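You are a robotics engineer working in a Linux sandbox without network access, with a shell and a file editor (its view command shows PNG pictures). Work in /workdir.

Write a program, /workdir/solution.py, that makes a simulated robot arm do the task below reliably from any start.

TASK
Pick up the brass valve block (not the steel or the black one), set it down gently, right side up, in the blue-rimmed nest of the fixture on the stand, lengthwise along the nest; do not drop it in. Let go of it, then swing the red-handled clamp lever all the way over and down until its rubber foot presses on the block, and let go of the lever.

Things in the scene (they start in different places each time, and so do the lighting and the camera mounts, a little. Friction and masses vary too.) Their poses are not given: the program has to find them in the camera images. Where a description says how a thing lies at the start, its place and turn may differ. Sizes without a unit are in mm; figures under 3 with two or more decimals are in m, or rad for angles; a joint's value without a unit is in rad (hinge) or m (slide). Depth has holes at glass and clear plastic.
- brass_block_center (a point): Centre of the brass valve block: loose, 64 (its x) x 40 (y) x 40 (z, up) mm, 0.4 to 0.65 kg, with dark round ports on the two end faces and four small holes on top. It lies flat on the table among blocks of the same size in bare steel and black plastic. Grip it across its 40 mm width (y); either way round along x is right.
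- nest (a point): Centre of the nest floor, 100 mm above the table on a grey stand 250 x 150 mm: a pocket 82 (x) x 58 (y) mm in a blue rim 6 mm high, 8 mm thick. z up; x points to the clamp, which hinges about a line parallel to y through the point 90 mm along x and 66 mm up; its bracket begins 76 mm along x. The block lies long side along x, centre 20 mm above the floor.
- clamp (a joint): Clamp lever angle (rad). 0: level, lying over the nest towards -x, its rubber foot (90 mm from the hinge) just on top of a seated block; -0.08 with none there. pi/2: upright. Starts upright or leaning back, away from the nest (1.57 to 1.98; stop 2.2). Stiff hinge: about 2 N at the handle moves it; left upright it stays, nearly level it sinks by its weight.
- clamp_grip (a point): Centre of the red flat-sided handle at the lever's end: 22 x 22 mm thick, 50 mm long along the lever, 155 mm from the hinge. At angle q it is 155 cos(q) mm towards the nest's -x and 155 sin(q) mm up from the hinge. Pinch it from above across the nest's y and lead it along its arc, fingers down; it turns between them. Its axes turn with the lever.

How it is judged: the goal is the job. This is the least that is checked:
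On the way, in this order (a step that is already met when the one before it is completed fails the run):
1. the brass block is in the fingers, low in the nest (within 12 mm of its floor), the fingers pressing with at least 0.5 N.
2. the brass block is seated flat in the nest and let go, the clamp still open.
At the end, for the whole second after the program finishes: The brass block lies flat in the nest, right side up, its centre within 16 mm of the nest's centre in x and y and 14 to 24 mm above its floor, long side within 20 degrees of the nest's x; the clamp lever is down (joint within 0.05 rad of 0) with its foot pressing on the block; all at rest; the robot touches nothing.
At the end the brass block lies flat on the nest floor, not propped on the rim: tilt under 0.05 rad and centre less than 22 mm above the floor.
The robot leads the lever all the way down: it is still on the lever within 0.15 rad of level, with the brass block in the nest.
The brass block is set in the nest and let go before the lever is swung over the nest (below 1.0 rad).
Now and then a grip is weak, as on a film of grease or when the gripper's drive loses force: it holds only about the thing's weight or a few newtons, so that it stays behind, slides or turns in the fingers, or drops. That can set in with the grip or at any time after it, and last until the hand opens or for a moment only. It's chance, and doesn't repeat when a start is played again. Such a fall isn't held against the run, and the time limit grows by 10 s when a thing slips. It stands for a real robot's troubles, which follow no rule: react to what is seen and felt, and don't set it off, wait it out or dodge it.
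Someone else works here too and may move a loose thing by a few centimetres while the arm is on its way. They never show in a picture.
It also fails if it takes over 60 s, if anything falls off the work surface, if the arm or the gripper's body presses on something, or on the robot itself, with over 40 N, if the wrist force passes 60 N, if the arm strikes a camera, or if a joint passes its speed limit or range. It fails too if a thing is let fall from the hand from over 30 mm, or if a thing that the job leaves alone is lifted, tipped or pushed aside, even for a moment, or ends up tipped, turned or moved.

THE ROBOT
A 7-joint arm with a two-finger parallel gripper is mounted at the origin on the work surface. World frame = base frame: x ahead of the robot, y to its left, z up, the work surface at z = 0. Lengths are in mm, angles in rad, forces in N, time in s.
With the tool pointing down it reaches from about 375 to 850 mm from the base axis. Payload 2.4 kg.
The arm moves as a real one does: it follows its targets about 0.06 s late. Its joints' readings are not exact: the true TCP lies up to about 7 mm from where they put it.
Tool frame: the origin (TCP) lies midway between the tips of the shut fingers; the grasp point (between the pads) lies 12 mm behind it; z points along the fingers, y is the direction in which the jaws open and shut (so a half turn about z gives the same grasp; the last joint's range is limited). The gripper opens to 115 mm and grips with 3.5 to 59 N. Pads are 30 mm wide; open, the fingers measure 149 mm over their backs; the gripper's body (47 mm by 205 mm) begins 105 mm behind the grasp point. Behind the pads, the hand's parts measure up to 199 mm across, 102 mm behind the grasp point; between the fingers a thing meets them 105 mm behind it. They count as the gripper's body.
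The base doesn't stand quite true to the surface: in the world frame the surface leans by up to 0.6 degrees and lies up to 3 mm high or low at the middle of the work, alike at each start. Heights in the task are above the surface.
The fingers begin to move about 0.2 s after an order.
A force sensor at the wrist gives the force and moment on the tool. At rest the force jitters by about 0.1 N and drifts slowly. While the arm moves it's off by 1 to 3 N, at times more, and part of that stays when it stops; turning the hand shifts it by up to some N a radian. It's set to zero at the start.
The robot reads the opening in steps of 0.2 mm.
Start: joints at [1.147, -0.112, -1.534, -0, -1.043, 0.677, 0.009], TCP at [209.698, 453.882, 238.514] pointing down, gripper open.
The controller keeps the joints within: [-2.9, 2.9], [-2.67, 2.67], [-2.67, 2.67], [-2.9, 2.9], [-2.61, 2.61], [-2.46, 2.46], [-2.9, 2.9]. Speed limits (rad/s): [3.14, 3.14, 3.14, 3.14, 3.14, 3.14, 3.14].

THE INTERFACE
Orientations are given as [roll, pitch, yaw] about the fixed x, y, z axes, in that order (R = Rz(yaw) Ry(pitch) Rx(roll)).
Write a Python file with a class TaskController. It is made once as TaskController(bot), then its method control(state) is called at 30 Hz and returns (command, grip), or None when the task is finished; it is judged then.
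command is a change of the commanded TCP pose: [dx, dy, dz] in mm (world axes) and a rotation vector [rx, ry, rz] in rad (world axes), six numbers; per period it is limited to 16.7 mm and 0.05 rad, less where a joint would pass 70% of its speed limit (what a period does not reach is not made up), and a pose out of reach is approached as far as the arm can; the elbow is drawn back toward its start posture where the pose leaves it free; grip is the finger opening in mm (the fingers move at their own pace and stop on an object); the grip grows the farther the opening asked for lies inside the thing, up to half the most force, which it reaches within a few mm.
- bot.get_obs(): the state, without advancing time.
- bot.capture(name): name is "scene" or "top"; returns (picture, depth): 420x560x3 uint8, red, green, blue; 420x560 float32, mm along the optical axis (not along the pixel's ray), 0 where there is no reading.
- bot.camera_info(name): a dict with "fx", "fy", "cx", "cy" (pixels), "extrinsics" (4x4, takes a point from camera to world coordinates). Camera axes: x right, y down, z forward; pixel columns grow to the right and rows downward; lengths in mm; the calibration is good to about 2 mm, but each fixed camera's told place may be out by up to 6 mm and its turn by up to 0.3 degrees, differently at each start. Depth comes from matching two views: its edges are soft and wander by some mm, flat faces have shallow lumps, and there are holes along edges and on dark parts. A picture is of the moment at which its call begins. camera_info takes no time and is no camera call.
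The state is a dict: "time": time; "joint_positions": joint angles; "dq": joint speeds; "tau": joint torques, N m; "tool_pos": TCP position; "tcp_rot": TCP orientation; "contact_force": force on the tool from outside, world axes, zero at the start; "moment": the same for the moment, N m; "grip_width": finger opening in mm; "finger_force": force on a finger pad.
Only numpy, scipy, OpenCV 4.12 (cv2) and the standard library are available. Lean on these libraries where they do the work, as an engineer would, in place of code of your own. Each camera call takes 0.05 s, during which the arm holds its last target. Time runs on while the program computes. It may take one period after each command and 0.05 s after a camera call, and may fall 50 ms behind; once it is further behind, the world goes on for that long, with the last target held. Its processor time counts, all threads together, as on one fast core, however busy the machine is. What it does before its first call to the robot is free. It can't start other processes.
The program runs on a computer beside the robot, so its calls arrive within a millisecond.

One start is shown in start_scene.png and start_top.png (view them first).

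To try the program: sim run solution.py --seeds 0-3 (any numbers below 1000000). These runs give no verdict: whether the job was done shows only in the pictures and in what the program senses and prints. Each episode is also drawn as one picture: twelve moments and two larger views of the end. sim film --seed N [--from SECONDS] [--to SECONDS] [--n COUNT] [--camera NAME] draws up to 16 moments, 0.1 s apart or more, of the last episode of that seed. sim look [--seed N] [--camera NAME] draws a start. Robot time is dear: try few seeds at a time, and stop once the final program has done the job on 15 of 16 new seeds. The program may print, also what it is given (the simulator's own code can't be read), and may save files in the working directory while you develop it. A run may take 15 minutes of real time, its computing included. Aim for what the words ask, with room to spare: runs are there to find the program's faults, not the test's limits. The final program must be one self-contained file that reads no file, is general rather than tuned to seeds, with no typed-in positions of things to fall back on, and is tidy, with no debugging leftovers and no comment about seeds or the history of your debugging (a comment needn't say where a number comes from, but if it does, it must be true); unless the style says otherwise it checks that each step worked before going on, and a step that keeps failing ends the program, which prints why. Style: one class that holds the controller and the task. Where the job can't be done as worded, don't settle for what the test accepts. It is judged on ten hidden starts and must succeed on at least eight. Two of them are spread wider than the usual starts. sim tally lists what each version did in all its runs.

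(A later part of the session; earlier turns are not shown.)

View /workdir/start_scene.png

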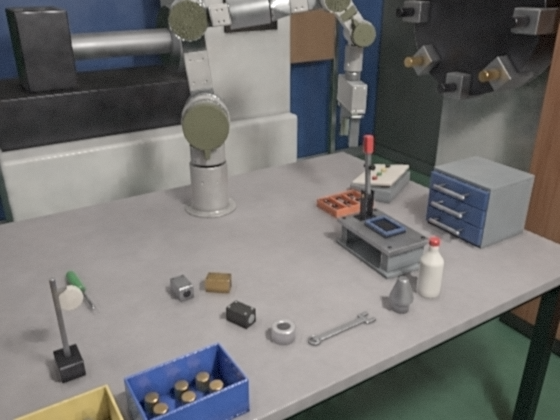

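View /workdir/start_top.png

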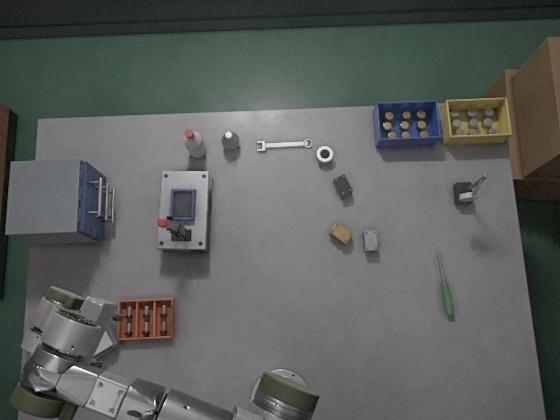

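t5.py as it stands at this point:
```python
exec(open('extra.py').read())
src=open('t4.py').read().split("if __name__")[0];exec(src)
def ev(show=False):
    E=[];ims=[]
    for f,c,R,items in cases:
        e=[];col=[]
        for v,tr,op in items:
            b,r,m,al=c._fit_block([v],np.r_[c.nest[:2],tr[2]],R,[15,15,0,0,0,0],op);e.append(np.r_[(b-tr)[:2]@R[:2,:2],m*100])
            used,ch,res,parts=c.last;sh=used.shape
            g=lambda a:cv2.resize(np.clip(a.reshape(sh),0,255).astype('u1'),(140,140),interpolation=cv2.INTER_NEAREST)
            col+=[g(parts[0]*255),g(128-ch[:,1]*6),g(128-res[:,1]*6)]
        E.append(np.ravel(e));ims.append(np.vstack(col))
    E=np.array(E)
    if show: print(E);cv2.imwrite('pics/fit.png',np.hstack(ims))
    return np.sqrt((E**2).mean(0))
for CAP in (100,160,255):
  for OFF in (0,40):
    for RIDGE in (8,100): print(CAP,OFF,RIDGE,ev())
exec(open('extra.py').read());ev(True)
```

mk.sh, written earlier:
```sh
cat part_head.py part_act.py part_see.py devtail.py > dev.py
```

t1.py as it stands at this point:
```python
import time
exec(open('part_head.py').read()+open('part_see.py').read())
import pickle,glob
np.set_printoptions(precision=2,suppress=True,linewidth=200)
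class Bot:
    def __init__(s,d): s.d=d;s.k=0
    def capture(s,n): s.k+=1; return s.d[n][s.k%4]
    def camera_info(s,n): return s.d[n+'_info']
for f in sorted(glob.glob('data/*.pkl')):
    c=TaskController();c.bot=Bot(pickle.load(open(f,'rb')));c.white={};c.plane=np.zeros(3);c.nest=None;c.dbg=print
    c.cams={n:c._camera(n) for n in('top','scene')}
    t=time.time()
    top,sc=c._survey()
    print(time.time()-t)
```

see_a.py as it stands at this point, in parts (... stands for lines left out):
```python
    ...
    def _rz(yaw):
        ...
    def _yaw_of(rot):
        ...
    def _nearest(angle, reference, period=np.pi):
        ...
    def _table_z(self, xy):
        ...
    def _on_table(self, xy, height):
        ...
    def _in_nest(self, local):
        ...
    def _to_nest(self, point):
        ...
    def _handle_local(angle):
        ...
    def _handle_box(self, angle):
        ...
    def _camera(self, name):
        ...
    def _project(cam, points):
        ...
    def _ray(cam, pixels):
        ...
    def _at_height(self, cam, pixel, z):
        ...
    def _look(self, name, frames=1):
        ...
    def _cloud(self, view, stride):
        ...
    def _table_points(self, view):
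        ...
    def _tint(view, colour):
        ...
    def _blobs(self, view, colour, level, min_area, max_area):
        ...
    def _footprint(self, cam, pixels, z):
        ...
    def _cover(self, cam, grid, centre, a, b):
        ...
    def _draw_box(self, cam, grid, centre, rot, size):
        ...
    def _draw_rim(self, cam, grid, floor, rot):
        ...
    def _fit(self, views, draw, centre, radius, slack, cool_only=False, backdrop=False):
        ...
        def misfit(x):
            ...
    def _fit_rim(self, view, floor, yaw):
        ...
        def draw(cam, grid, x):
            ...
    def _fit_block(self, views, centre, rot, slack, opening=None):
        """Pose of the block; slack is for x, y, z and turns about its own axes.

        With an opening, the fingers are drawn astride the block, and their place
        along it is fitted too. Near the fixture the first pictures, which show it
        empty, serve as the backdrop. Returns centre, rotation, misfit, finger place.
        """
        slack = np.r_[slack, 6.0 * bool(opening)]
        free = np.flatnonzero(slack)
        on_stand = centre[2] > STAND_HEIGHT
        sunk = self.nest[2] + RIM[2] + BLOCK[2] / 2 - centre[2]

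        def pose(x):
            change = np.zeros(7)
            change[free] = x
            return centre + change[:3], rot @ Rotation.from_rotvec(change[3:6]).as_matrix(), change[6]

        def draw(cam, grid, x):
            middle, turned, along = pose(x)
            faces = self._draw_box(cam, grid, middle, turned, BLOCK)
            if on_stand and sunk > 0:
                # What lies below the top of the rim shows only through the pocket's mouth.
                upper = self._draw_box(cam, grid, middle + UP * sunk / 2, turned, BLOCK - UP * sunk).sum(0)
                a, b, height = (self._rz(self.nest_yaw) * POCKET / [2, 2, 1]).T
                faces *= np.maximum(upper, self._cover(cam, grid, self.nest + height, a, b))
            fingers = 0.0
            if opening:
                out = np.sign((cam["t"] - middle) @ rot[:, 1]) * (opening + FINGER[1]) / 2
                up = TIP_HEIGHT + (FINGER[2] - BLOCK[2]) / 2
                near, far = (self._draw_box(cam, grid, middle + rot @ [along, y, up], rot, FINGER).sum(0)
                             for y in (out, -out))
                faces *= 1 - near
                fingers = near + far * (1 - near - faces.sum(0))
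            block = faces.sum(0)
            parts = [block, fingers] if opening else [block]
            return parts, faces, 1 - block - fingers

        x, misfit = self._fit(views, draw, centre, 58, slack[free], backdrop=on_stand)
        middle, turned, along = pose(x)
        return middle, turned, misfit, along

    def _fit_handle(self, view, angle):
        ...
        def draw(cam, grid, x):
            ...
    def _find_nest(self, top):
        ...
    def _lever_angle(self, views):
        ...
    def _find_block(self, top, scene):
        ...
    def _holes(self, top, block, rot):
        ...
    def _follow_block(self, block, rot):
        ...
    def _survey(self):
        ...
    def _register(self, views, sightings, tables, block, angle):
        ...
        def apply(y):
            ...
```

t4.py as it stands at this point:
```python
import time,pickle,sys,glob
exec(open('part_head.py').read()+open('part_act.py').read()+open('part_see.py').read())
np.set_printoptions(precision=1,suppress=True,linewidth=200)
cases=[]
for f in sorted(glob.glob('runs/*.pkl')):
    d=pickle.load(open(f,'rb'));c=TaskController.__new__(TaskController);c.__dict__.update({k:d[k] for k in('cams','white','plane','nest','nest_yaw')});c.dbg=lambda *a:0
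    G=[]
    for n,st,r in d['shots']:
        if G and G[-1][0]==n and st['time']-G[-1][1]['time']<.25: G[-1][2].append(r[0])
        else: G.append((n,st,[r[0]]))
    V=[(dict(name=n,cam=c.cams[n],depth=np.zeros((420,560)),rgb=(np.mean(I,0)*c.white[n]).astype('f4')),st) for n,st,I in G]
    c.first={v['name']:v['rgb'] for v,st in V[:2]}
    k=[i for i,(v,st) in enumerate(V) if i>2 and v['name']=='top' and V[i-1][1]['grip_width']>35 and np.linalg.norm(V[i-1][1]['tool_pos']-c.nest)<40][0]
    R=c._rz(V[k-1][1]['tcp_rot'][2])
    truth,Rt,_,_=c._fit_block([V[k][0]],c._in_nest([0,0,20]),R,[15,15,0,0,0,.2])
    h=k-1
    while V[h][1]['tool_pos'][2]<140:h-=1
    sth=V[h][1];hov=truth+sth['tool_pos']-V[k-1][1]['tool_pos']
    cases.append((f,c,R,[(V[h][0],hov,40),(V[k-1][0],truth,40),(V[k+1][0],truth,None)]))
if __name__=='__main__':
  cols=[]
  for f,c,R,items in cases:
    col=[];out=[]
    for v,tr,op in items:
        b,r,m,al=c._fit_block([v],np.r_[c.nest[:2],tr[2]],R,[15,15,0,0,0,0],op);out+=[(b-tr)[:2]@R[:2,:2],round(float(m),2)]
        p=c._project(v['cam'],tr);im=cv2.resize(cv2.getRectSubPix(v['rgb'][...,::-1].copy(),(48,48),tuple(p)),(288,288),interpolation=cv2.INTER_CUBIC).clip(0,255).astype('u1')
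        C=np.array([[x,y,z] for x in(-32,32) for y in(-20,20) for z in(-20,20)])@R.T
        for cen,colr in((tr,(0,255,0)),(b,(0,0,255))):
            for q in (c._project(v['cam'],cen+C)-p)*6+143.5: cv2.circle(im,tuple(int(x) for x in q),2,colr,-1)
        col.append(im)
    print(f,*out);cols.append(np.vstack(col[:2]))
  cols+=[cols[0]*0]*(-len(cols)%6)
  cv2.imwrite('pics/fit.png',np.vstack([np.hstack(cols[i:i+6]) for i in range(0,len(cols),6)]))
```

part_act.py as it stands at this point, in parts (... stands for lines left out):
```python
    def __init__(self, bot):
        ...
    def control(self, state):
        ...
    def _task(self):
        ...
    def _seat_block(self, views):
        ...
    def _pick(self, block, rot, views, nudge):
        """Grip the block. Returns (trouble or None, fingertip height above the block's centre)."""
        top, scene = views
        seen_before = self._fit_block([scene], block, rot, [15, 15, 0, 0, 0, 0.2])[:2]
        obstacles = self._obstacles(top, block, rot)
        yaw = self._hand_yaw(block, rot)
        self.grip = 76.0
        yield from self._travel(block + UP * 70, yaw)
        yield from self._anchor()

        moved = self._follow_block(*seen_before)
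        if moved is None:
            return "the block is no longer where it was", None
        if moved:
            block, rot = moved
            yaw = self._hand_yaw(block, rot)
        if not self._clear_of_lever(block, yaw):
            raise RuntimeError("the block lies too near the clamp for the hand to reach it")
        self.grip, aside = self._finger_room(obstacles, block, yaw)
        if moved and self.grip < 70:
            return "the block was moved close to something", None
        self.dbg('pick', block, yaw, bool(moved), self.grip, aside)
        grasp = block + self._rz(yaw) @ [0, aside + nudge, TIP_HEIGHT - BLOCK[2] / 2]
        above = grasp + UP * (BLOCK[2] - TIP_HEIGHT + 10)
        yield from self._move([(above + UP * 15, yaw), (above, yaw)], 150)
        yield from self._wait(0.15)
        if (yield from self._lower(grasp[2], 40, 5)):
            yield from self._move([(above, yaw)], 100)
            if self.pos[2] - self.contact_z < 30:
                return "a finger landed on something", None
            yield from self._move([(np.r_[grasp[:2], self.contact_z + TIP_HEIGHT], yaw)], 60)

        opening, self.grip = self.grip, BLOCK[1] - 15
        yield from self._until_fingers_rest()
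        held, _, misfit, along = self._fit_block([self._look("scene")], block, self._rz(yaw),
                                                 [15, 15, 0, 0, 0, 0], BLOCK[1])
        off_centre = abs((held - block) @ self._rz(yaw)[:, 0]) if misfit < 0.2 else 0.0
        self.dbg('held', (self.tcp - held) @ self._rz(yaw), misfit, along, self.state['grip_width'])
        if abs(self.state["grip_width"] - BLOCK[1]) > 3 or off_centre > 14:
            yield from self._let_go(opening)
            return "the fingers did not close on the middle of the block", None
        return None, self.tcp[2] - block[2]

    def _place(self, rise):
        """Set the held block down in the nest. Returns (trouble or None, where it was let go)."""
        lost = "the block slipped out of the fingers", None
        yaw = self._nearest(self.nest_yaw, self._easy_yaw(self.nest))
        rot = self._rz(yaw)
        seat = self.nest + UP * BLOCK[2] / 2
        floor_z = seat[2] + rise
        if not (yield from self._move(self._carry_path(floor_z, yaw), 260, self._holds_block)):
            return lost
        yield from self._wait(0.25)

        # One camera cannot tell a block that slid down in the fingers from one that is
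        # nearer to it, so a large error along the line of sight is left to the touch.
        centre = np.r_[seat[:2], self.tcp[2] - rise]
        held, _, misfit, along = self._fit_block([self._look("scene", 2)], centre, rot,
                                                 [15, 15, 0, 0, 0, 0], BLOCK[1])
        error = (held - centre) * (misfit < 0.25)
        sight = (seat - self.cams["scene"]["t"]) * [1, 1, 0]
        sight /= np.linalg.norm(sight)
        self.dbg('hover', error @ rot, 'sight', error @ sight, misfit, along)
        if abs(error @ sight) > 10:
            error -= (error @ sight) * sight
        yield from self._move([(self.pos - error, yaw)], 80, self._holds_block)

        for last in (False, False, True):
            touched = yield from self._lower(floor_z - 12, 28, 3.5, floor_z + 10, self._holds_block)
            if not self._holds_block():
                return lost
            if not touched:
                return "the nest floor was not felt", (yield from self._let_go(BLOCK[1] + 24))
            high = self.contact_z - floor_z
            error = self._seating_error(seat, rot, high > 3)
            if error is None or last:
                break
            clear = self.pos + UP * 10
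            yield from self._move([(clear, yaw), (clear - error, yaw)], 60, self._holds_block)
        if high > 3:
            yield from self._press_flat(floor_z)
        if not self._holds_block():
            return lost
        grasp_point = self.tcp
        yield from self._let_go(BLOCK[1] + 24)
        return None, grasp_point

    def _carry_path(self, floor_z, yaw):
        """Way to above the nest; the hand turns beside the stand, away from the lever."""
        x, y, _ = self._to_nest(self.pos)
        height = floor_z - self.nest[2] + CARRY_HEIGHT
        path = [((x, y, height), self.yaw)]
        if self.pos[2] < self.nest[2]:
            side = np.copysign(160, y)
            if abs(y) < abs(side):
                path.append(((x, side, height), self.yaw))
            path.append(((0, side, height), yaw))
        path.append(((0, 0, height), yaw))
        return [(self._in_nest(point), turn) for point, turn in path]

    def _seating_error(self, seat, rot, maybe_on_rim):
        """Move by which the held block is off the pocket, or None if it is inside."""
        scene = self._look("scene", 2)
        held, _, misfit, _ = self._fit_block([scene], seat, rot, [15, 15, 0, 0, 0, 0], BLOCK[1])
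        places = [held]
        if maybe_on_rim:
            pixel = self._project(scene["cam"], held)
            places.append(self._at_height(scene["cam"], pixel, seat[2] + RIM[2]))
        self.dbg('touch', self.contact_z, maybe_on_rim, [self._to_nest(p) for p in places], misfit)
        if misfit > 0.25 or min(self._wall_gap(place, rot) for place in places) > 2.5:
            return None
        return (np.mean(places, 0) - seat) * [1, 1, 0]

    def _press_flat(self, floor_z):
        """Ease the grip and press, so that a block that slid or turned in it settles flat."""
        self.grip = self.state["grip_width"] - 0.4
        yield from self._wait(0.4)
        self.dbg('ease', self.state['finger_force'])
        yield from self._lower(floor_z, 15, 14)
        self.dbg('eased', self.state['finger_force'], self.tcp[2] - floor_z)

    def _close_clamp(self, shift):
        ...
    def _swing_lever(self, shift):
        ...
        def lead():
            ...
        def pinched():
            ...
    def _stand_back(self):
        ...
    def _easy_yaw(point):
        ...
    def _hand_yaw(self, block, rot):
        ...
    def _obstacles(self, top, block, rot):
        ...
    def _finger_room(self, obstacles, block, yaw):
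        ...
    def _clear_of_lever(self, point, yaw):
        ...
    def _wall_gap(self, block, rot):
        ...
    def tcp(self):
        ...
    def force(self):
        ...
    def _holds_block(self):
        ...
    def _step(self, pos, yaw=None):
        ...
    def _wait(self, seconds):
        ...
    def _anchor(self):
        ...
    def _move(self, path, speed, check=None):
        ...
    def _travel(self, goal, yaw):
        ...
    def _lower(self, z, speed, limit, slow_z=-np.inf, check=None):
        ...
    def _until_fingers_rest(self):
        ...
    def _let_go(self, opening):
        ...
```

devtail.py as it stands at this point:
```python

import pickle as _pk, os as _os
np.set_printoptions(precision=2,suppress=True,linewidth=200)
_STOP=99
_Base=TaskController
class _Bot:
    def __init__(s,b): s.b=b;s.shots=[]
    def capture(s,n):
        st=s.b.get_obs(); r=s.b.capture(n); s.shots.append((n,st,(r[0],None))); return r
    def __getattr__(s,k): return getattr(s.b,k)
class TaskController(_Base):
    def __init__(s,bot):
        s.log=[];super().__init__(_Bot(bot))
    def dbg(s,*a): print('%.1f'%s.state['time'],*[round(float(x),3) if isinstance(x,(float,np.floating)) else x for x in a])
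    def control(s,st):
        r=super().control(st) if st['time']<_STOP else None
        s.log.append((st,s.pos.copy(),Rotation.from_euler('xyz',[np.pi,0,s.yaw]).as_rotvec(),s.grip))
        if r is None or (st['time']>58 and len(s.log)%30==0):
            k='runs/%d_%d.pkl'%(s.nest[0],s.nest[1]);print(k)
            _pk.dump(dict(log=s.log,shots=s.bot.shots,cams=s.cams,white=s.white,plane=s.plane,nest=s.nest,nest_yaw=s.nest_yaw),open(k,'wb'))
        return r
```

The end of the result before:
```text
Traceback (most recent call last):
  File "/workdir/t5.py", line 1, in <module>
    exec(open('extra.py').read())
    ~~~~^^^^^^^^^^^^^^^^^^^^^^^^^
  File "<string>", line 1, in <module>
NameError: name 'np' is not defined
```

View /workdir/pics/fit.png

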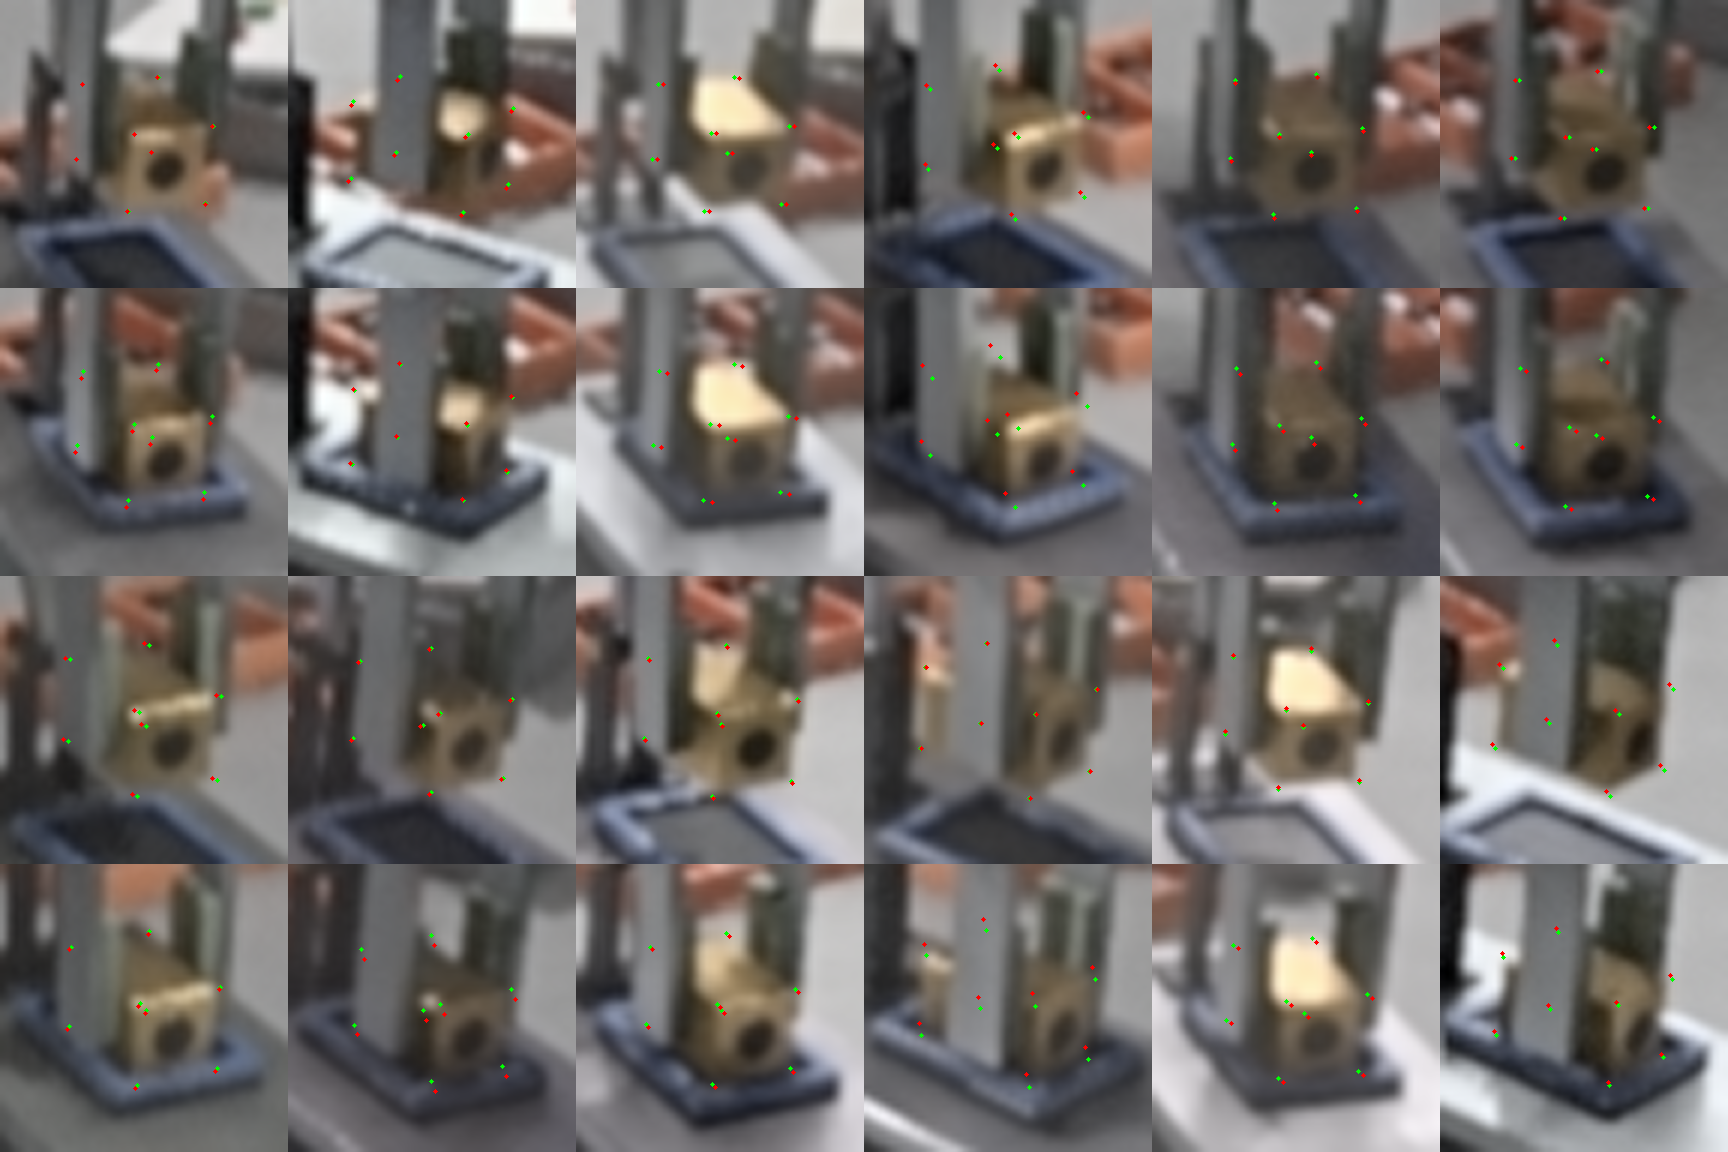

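```bash
cd /workdir; sed -i '1i import numpy as np' t5.py; OMP_NUM_THREADS=1 python3 t5.py
```

View /workdir/pics/fit.png

```text
100 0 8 [4.5 2.6 5.3 6.1 5.3 7.1 2.9 3.3 3. ]
100 0 100 [ 6.6  3.2  6.1 10.1  7.9  7.9  7.4  4.5  4.7]
100 40 8 [3.7 2.3 5.4 6.4 4.4 7.6 3.2 3.2 3.4]
100 40 100 [5.4 2.8 6.3 8.1 6.8 8.7 7.1 4.6 4.9]
160 0 8 [5.3 2.8 4.8 5.9 7.  6.4 3.3 3.4 1.8]
160 0 100 [5.9 2.9 5.  8.3 7.9 6.6 4.7 3.4 2.2]
160 40 8 [4.3 2.6 5.  5.9 7.2 6.9 2.5 3.7 2.3]
160 40 100 [5.4 2.8 5.3 7.2 7.  7.4 4.9 3.8 2.9]
255 0 8 [5.5 2.9 4.9 7.4 7.6 6.4 3.9 3.5 1.6]
255 0 100 [5.6 2.9 5.  7.9 7.7 6.5 4.3 3.2 1.9]
255 40 8 [4.9 2.8 5.1 5.9 7.3 6.9 3.9 4.1 2.1]
255 40 100 [5.4 2.9 5.2 7.9 7.1 7.2 5.  3.4 2.5]
[[ -0.   -0.    2.6  -5.2   2.8   9.1   2.    0.7   1.3]
 [ -1.3   4.    4.8  10.7 -20.2   3.2   3.   -6.    1.5]
 [  4.7  -5.2   5.    1.8  -4.9   5.7   6.1  -2.8   2.8]
 [  5.5  -2.    1.9   1.    1.6   3.9  -3.8   5.4   1.5]
 [  0.2  -0.4   2.    6.1  -2.5   3.2   1.9   1.3   1.5]
 [  5.7   1.8   2.8   2.5  -0.8   3.    2.6   1.9   1.8]
 [  6.2   1.    6.9   5.3  -1.3  10.3   0.3   2.    1.4]
 [  2.5   1.7   5.2  -3.8   4.3   9.1  -2.9   5.8   2.6]
 [  5.2  -0.4   6.4   4.5  -2.2   5.2  -1.6   1.5   1.7]
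 [  3.7  -3.3   8.7   5.7  -4.7   8.6  -1.5   4.5   1.9]
 [  8.8  -1.4   3.7   1.6  -0.5   4.4  -1.    2.5   1.6]
 [  7.3  -5.1   3.2  11.4 -12.2   6.6   3.2  -2.2   2.6]]
```

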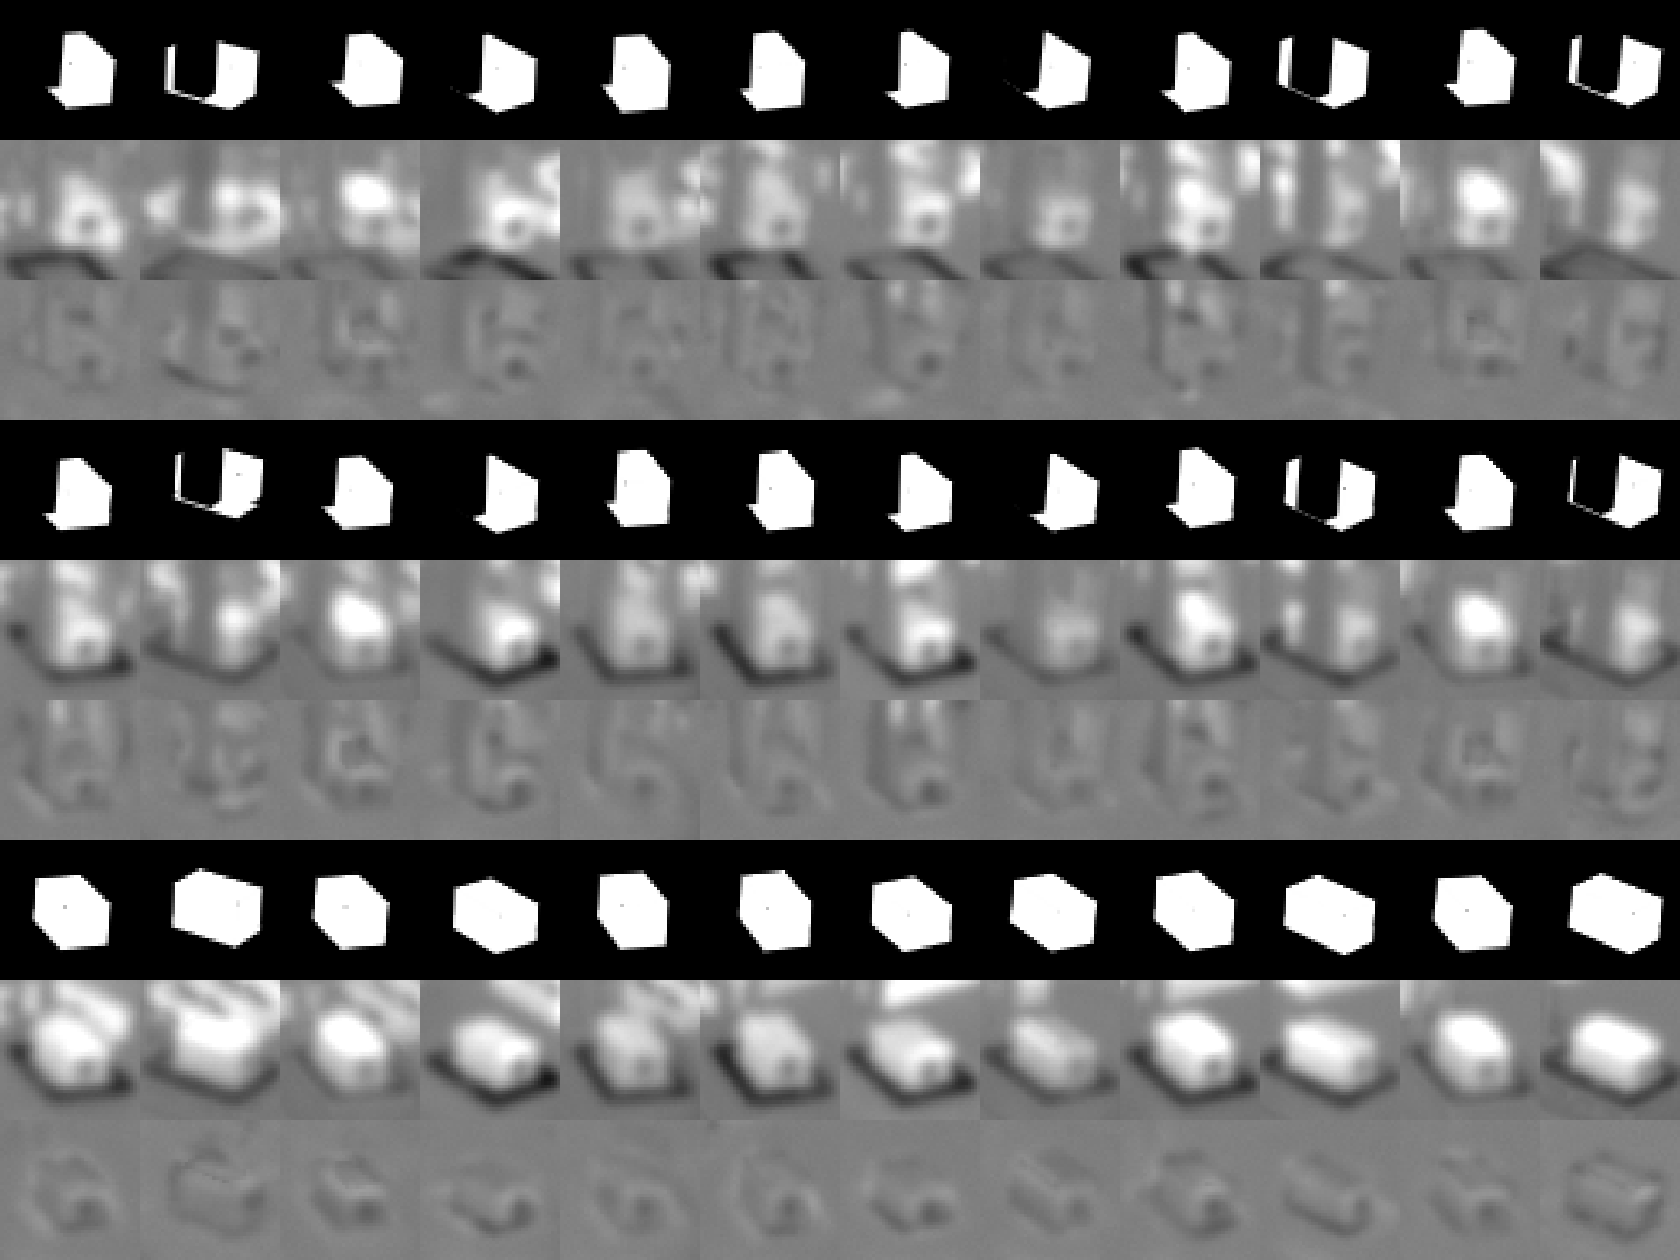

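```bash
cd /workdir; cp see_a.py part_see.py; python3 - <<'E'
s=open('part_see.py').read()
a=s.index("            if on_stand and sunk"); b=s.index("            fingers = 0.0\n")
s=s[:a]+s[b:]
s=s.replace("        sunk = self.nest[2] + RIM[2] + BLOCK[2] / 2 - centre[2]\n","")
open('part_see.py','w').write(s)
s=open('part_act.py').read()
a=s.index("    def _place("); b=s.index("    def _carry_path(")
s=s[:a]+'''    def _place(self, rise):
        """Set the held block down in the nest. Returns (trouble or None, where it was let go)."""
        lost = "the block slipped out of the fingers", None
        yaw = self._nearest(self.nest_yaw, self._easy_yaw(self.nest))
        rot = self._rz(yaw)
        seat = self.nest + UP * BLOCK[2] / 2
        floor_z = seat[2] + rise
        regrasped = self.pos[2] > self.nest[2]
        if not (yield from self._move(self._carry_path(floor_z, yaw), 240, self._holds_block)):
            return lost
        yield from self._wait(0.25)

        scene = self._look("scene", 2)
        hover, supposed = self.tcp, self.tcp - UP * rise
        seen, _, misfit, _ = self._fit_block([scene], supposed, rot, [15, 15, 0, 0, 0, 0], BLOCK[1])
        if misfit > 0.3:
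            seen = supposed
        pixel = self._project(scene["cam"], seen)
        error = supposed + self._grip_error(seen - supposed, rot, regrasped) - seat
        self.dbg('hover', (seen - supposed) @ rot, error @ rot, misfit)
        yield from self._move([(self.pos - error * [1, 1, 0], yaw)], 80, self._holds_block)

        landings = []
        for last in (False, False, True):
            touched = yield from self._lower(floor_z - 12, 28, 3.5, floor_z + 10, self._holds_block)
            if not self._holds_block():
                return lost
            if not touched:
                yield from self._let_go(BLOCK[1] + 24)
                return "the nest floor was not felt", None
            early = self.contact_z - floor_z
            self.dbg('touch', early)
            if early < 3 or last:
                break
            # An early touch: the block slid down in the fingers, or is on the rim, or both.
            # The sighting puts it at one place for each case; aim to have both in the pocket.
            past_rim = max(landings, default=early) - early > RIM[2] / 2
            landings.append(early)
            places = [self._at_height(scene["cam"], pixel, supposed[2] - slid) + self.tcp - hover
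                      for slid in ([early] if past_rim else [early, early - RIM[2]])]
            error = (np.mean(places, 0) - seat) * [1, 1, 0]
            self.dbg('places', [self._to_nest(p) for p in places])
            if not 2.5 < np.linalg.norm(error) < 35:
                break
            clear = self.pos + UP * 10
            yield from self._move([(clear, yaw), (clear - error, yaw)], 60, self._holds_block)
        if early >= 3:
            yield from self._press_flat(floor_z)
        if not self._holds_block():
            return lost
        grasp_point = self.tcp
        yield from self._let_go(BLOCK[1] + 24)
        return None, grasp_point

    def _grip_error(self, seen, rot, regrasped):
        """Likeliest offset of the held block from the hand, given the offset seen.

        The scene camera is sure across its line of sight. Along it, a block that slid
        down in the fingers looks nearer, so a large offset that way is not believed.
        A block taken up at the nest is already well known along its length.
        """
        along = (self.nest - self.cams["scene"]["t"]) * [1, 1, 0]
        along /= np.linalg.norm(along)
        sights = np.array([np.cross(UP, along) / 1.2, along / 2.8 * (-10 < seen @ along < 14)])
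        priors = rot.T / np.array([[1.2 if regrasped else 5.0], [5.0], [1.0]])
        return np.linalg.lstsq(np.r_[sights, priors], np.r_[sights @ seen, 0, 0, 0], rcond=None)[0]

'''+s[b:]
a=s.index("    def _seating_error("); b=s.index("    def _press_flat(")
s=s[:a]+s[b:]
s=s.replace("if misfit < 0.2 else 0.0","if misfit < 0.2 and block[2] < STAND_HEIGHT else 0.0")
open('part_act.py','w').write(s)
s=open('devtail.py').read()
s=s.replace("        s.log.append(","""        if r is not None and _INJ:
            kind,z,n=_INJ[int(s.nest[0]+s.nest[1])%len(_INJ)] if isinstance(_INJ,list) else _INJ.get(int(s.nest[0]//3),('',0,0))
            if not hasattr(s,'inj'):
                loc=s._to_nest(s.tcp)
                if (kind=='blk' and abs(st['grip_width']-40)<1 and s.grip<30 and loc[2]>50 and np.hypot(*loc[:2])<z) or (kind=='lev' and abs(st['grip_width']-22)<1 and loc[2]<z):
                    s.inj=n;s.w=st['grip_width']+(.35 if n<5 else 6);s.dbg('INJECT',kind,z,n,loc)
            if getattr(s,'inj',0)>0: s.inj-=1;r=(r[0],s.w)
        s.log.append(""").replace("_STOP=99","_STOP=99\n_INJ=None")
open('devtail.py','w').write(s)
E
sh mk.sh; cp dev.py inj.py; python3 - <<'E'
s=open('inj.py').read()
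s=s.replace("_INJ=None","_INJ={618//3:('blk',200,2),517//3:('blk',200,3),532//3:('blk',60,10),538//3:('lev',100,12)}")
open('inj.py','w').write(s)
E
sim run dev.py --seeds 7 | grep -v -e anchor -e drawn -e '0.0 find' -e BA; sim run inj.py --seeds 0,1,3,4 | grep -v -e anchor -e drawn -e '0.0 find' -e BA
```

```text
seed 7: ran (30.37 s, 0.15 s of it while the program computed)
  peaks (forces smoothed over 0.04 s; joint_speed as a share of its limit): {'wrist_N': 11.75, 'joint_speed': 0.37}
  printed:
    4.6 follow [ 0.04 -0.08  0.  ] -0.006 0.027
    4.6 pick [ 546.17 -255.37   20.97] -2.628 False 76.0 0.0
    7.4 held [-1.6  -1.23 -9.99] 0.082 -2.375 39.835
    10.4 hover [ 2.82 -1.98  0.  ] [ 3.09  0.14 47.43] 0.11
    13.7 touch -0.324
    16.3 find [(array([600.99, 129.31, 122.73]), 0.022, 0.6800000071525574)]
    16.3 seated [-1.24 -2.15 20.  ] 6.543 shift [ -0.96   2.7  -10.34]
    26.1 down -0.062 [-0.01 -1.6   6.87] 2.591 [ -3.83  -0.32 -11.89]
    28.8 lever -0.0 0.182 None
    Done: the brass block is seated and clamped.
    runs/599_127.pkl
1 run
seed 0: ran (31.87 s, 0.16 s of it while the program computed)
  peaks (forces smoothed over 0.04 s; joint_speed as a share of its limit): {'wrist_N': 12.14, 'joint_speed': 0.3}
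  printed:
    4.7 follow [-0.35  0.    0.  ] -0.002 0.027
    4.7 pick [ 472.27 -319.65   21.3 ] -2.863 False 76.0 0.0
    7.6 held [  3.47  -2.94 -10.12] 0.055 -0.281 39.835
    10.2 INJECT blk 200 2 [ -2.32 193.04  60.52]
    11.5 hover [ 3.49 -7.03  0.  ] [ 2.96 -4.42 47.66] 0.059
    14.7 touch -0.33
    17.4 find [(array([620.4 , 265.65, 123.5 ]), 0.028, 0.5600000023841858)]
    17.4 seated [-1.89 -0.79 19.99] 6.881 shift [ -0.28   5.69 -10.45]
    27.4 down -0.09 [ 1.45 -2.13  7.75] 2.204 [ -4.82  -0.68 -12.38]
    30.3 lever 0.01 0.146 None
    Done: the brass block is seated and clamped.
    runs/618_265.pkl
seed 1: ran (28.4 s, 0.15 s of it while the program computed)
  peaks (forces smoothed over 0.04 s; joint_speed as a share of its limit): {'wrist_N': 12.27, 'joint_speed': 0.28}
  printed:
    3.8 follow [-2.87  1.65  0.  ] 0.012 0.05
    3.8 pick [466.77 -11.47  19.04] -2.833 False 76.0 0.0
    6.7 held [ -1.41   4.18 -10.22] 0.078 -2.046 39.835
    7.8 INJECT blk 200 3 [ 74.35 183.18  61.69]
    9.2 hover [ 1.01 -3.42  0.  ] [ 1.62 -0.68 47.6 ] 0.047
    12.4 touch -0.851
    15.0 find [(array([516.24, 211.97, 120.37]), 0.02, 0.3100000023841858)]
    15.0 seated [ 0.44 -3.58 20.01] 5.215 shift [  1.42  -4.78 -11.06]
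    24.2 down -0.035 [-1.52 -0.48  7.73] 2.962 [  0.57  -0.   -13.48]
    26.9 lever -0.01 0.173 None
    Done: the brass block is seated and clamped.
    runs/517_208.pkl
seed 3: ran (54.31 s, 0.23 s of it while the program computed)
  peaks (forces smoothed over 0.04 s; joint_speed as a share of its limit): {'wrist_N': 9.7, 'joint_speed': 0.46}; upsets: ['brass_block was moved 25 mm at 3.7 s']
  printed:
    4.8 follow [-10.28  19.22   0.  ] 0.2 0.063
    4.8 moved [(array([-11.38,  19.73,   0.  ]), 0.18, 0.066), (array([-9.92, 18.38,  0.  ]), 0.39, 0.071), (array([-11.44,  19.71,   0.  ]), 0.16, 0.066), (array([-9.23, 18.28,  0.  ]), 0.42, 0.071)]
    4.8 pick [ 648.51 -246.45   19.81] -2.1 True 76.0 0.0
    7.7 held [ 3.88 -6.84 -8.5 ] 0.04 3.777 40.92
    9.9 INJECT blk 60 10 [-1.03 57.13 67.  ]
    10.6 hover [-28.39  40.13   0.  ] [ 8.45 11.44 49.76] 0.129
    13.0 find [(array([524.02,  93.52, 120.85]), 0.027, 0.4699999988079071)]
    Trying again: the block slipped out of the fingers
    15.2 follow [-0.86  0.83  0.  ] -0.014 0.075
    15.2 pick [524.02  93.52 120.85] -3.892 False 76.0 0.0
    18.0 held [-6.86  2.92 -9.41] 0.069 -18.028 40.3
    20.7 find [(array([528.38,  95.1 , 120.84]), 0.024, 0.4699999988079071)]
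    Trying again: the block slipped out of the fingers
    22.9 follow [-0.79  0.42  0.  ] -0.037 0.067
    22.9 pick [528.38  95.1  120.84] -3.86 False 76.0 0.0
    25.7 held [-5.65  2.55 -9.21] 0.067 -14.795 40.61
    28.4 find [(array([534.23,  95.73, 120.82]), 0.023, 0.550000011920929)]
    Trying again: the block slipped out of the fingers
    30.6 follow [-0.18  0.41  0.  ] -0.01 0.06
    30.6 pick [534.23  95.73 120.82] -3.853 False 76.0 0.0
    33.3 held [-8.19  2.46 -8.99] 0.06 -16.284 40.92
    34.9 hover [ 5.77 -4.73  0.  ] [ 0.92 -1.23 48.48] 0.053
    38.2 touch -0.54
    40.8 find [(array([533.45,  86.19, 120.81]), 0.029, 0.5199999809265137)]
    40.8 seated [-1.24  1.64 20.  ] 6.737 shift [ 0.35 -0.37 -9.63]
    50.1 down -0.034 [-1.83 -1.67  8.12] 1.366 [ -0.18  -2.46 -13.18]
    52.8 lever 0.02 0.198 None
    Done: the brass block is seated and clamped.
    runs/532_87.pkl
seed 4: ran (41.23 s, 0.13 s of it while the program computed)
  peaks (forces smoothed over 0.04 s; joint_speed as a share of its limit): {'wrist_N': 18.07, 'joint_speed': 0.44}
  printed:
    4.2 follow [-0.08 -0.13  0.  ] -0.001 0.032
    4.2 pick [ 558.74 -121.5    21.14] -2.585 False 76.0 0.0
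    7.0 held [  1.52  -5.07 -10.12] 0.088 -0.307 39.835
    9.8 hover [-18.93   3.82   0.  ] [-0.38 -0.59 47.27] 0.033
    12.2 touch 6.899
    12.2 places [array([-3.17, -0.34, 20.13]), array([-15.88,   4.38,  26.13])]
    13.6 touch 12.843
    13.6 places [array([19.6 , -6.41, 19.97]), array([ 6.89, -1.69, 25.97])]
    15.4 touch 6.717
    15.8 ease 20.891
    16.4 eased 20.884 6.648
    18.9 find [(array([541.94, 109.16, 122.07]), 0.019, 0.4300000071525574)]
    18.9 seated [-3.35  0.78 20.  ] 5.59 shift [ 0.25  2.48 -3.47]
    25.8 INJECT lev 100 12 [-58.42   1.83  99.67]
    28.8 lever 0.02 0.207 the handle slipped out of the fingers
    Trying again: the handle slipped out of the fingers
    37.0 down 0.003 [-0.43 -5.07  6.07] 1.81 [  0.47  -1.39 -12.04]
    39.7 lever 0.02 0.207 None
    Done: the brass block is seated and clamped.
    runs/538_110.pkl
4 run
```

```bash
cd /workdir; python3 pl.py runs/532_87.pkl 15 36
```

View /workdir/pics/plot.png

View /workdir/pics/shots.png

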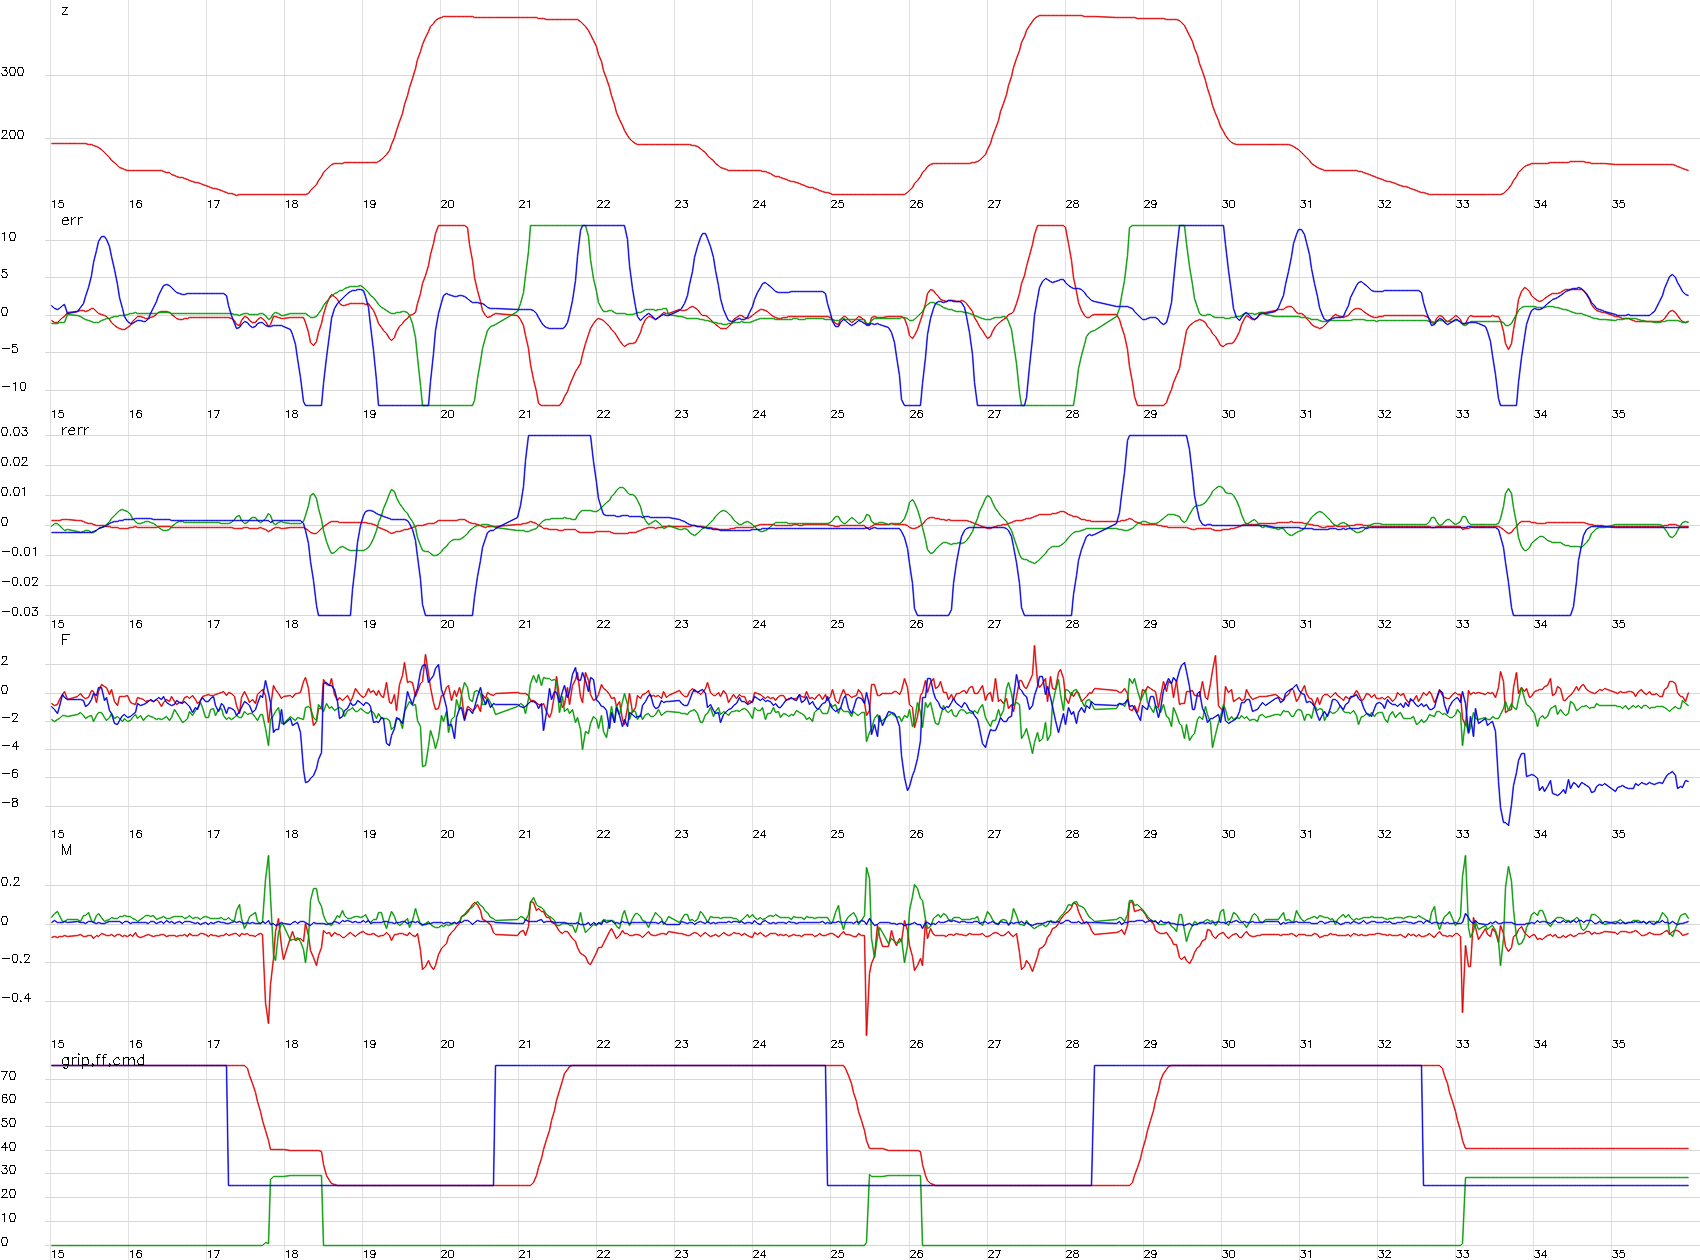

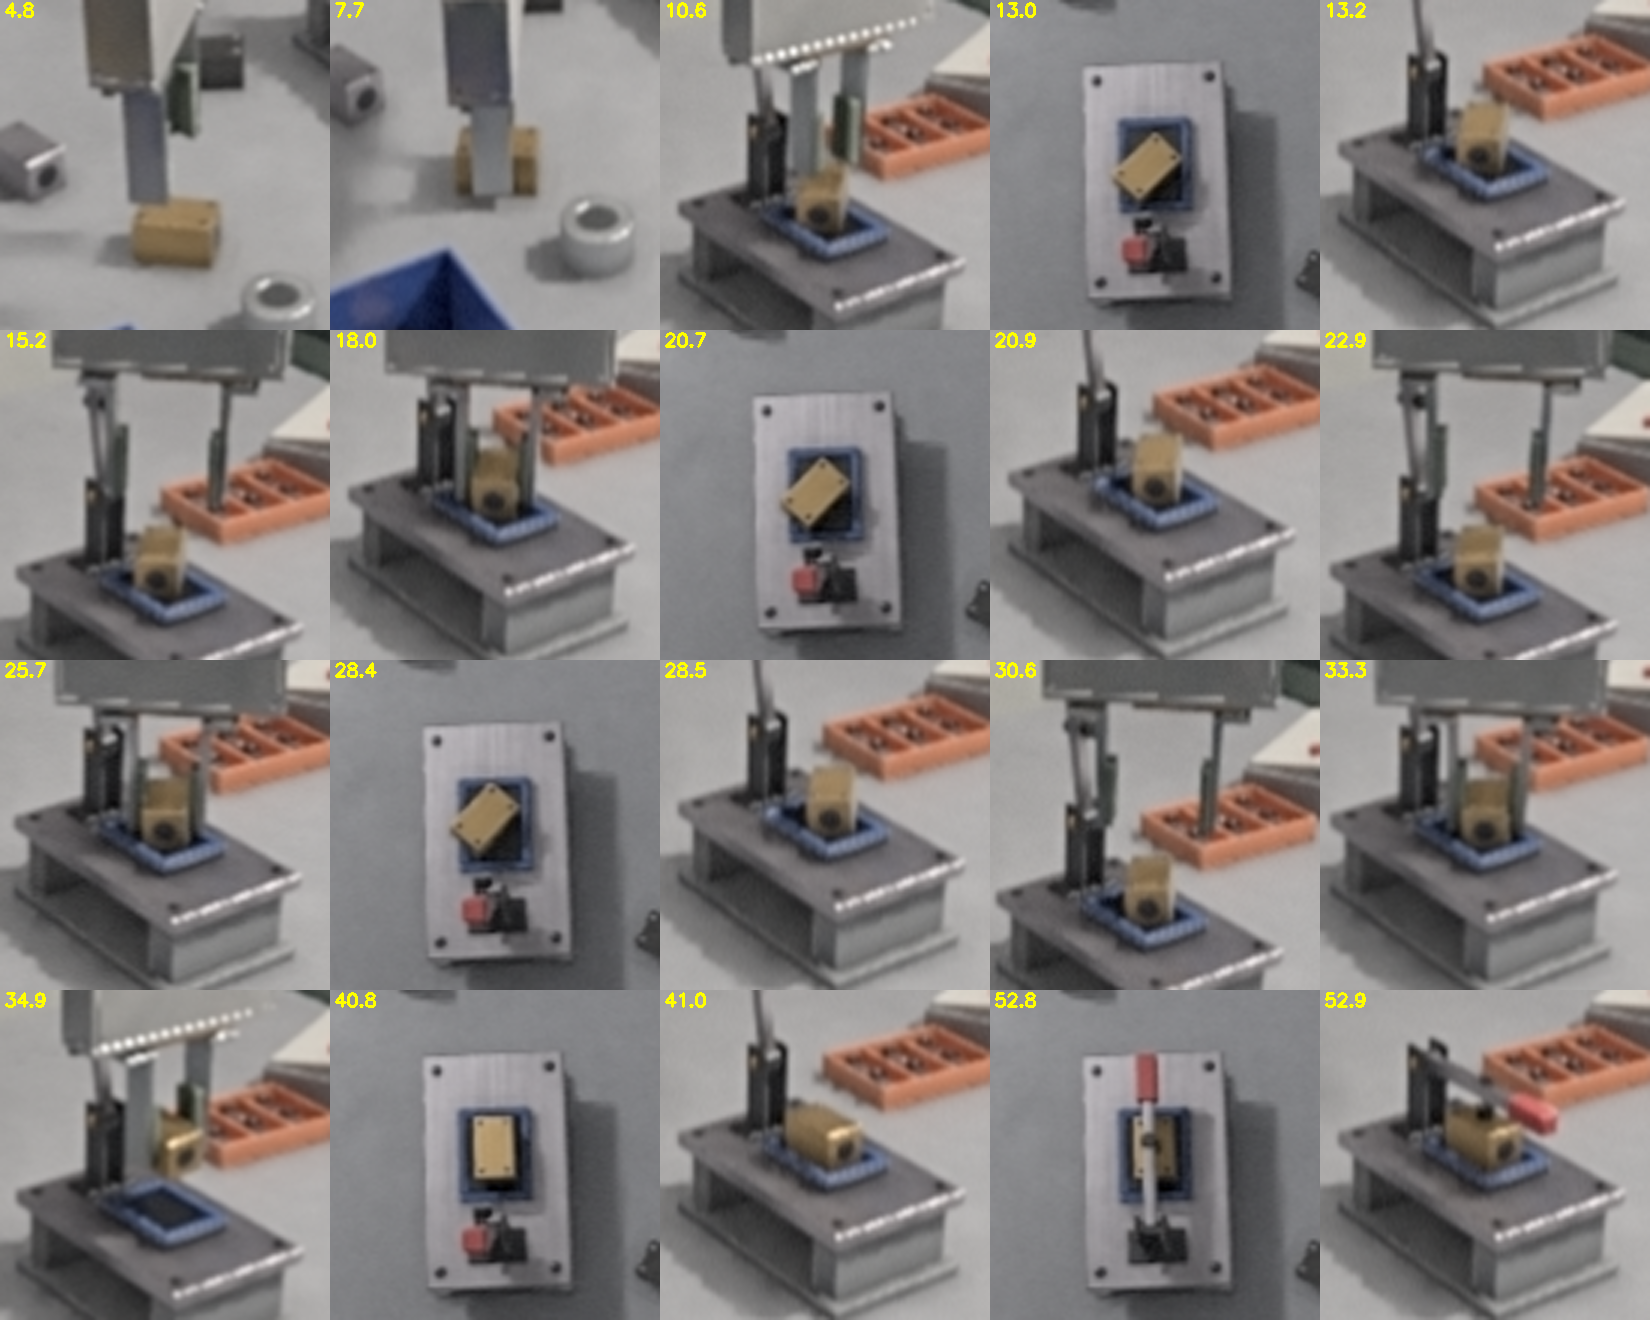

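```bash
cd /workdir; python3 - <<'E'
s=open('part_act.py').read()
s=s.replace('''            past_rim = max(landings, default=early) - early > RIM[2] / 2
            landings.append(early)
            places = [self._at_height(scene["cam"], pixel, supposed[2] - slid) + self.tcp - hover
                      for slid in ([early] if past_rim else [early, early - RIM[2]])]
''','''            slides = [min(landings)] if np.ptp(landings) > RIM[2] / 2 else [early, early - RIM[2]]
            places = [self._at_height(scene["cam"], pixel, supposed[2] - slide) + self.tcp - hover
                      for slide in slides]
''').replace("            self.dbg('touch', early)\n","            landings.append(early)\n            self.dbg('touch', early)\n")
s=s.replace('''self.state["grip_width"] - 0.4''','''self.state["grip_width"]''')
open('part_act.py','w').write(s)
E
sh mk.sh; cp dev.py inj.py; python3 - <<'E'
s=open('inj.py').read()
s=s.replace("_INJ=None","_INJ={618//3:('blk',350,10),601//3:('blk',125,10),594//3:('blk',105,10),538//3:('blk',150,10),644//3:('blk',85,10),607//3:('blk',250,10)}").replace("_STOP=99","_STOP=17")
open('inj.py','w').write(s)
E
sim run inj.py --seeds 0,4,5,6,9,11 | grep -v -e anchor -e '0.0 find' -e BA -e follow -e held -e moved
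```

```text
seed 0: ran (18.32 s, 0.15 s of it while the program computed)
  peaks (forces smoothed over 0.04 s; joint_speed as a share of its limit): {'wrist_N': 9.62, 'joint_speed': 0.28}
  printed:
    4.7 pick [ 472.27 -319.65   21.3 ] -2.863 False 76.0 0.0
    9.6 INJECT blk 350 10 [-22.   342.98  61.29]
    12.8 find [(array([592.3 ,  13.39,  22.43]), 0.012, 0.4099999964237213)]
    Trying again: the block slipped out of the fingers
    15.8 pick [592.3   13.39  22.43] -3.273 False 76.0 0.0
    runs/618_265.pkl
seed 4: ran (12.83 s, 0.13 s of it while the program computed)
  peaks (forces smoothed over 0.04 s; joint_speed as a share of its limit): {'wrist_N': 9.53, 'joint_speed': 0.44}
  printed:
    4.2 pick [ 558.74 -121.5    21.14] -2.585 False 76.0 0.0
    8.8 INJECT blk 150 10 [ -3.23 146.33  62.76]
    11.3 find [(array([507.54, -57.23,  21.52]), 0.009, 0.019999999552965164)]
    Stopped: the brass block does not lie right side up
    runs/538_110.pkl
seed 5: ran (13.38 s, 0.15 s of it while the program computed)
  peaks (forces smoothed over 0.04 s; joint_speed as a share of its limit): {'wrist_N': 8.92, 'joint_speed': 0.51}
  printed:
    4.3 pick [ 392.14 -201.3    21.11] -1.895 False 76.0 0.0
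    8.8 INJECT blk 250 10 [ 62.06 240.62  59.53]
    11.8 find [(array([568.26, -91.69,  21.  ]), 0.01, 0.009999999776482582)]
    Stopped: the brass block does not lie right side up
    runs/607_135.pkl
seed 6: ran (14.52 s, 0.16 s of it while the program computed)
  peaks (forces smoothed over 0.04 s; joint_speed as a share of its limit): {'wrist_N': 9.23, 'joint_speed': 0.28}
  printed:
    4.7 pick [ 461.37 -318.26   20.28] -3.621 False 76.0 0.0
    10.4 INJECT blk 125 10 [  3.83 119.54  58.57]
    13.0 find [(array([538.12, -32.94,  21.13]), 0.011, 0.019999999552965164)]
    Stopped: the brass block does not lie right side up
    runs/601_242.pkl
seed 9: ran (18.32 s, 0.22 s of it while the program computed)
  printed:
    3.8 pick [474.98 -25.47  20.35] -1.736 True 76.0 0.0
    9.1 INJECT blk 85 10 [ 3.11 79.9  57.92]
    9.9 hover [-37.2   44.23   0.  ] [-3.57 -1.38 47.12] 0.293
    12.4 find [(array([651.86, 231.16, 121.57]), 0.03, 0.6200000047683716)]
    Trying again: the block slipped out of the fingers
    14.7 pick [651.86 231.16 121.57] -3.005 False 76.0 0.0
    runs/644_228.pkl
seed 11: ran (15.15 s, 0.15 s of it while the program computed)
  peaks (forces smoothed over 0.04 s; joint_speed as a share of its limit): {'wrist_N': 9.58, 'joint_speed': 0.3}
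  printed:
    4.9 pick [ 619.71 -321.86   19.67] -2.84 False 76.0 0.0
    10.3 INJECT blk 105 10 [  1.17 101.85  65.61]
    11.2 hover [-46.9   17.68   0.  ] [-0.31  0.62 48.99] 0.153
    13.6 find [(array([593.94, 177.77, 121.21]), 0.013, 0.019999999552965164)]
    Stopped: the brass block does not lie right side up
    runs/594_165.pkl
seed 0 drawn, picture: /workdir/pics/film_34_0.png
seed 4 drawn, picture: /workdir/pics/film_34_4.png
seed 5 drawn, picture: /workdir/pics/film_34_5.png
seed 6 drawn, picture: /workdir/pics/film_34_6.png
seed 9 drawn, picture: /workdir/pics/film_34_9.png
seed 11 drawn, picture: /workdir/pics/film_34_11.png
6 run
```

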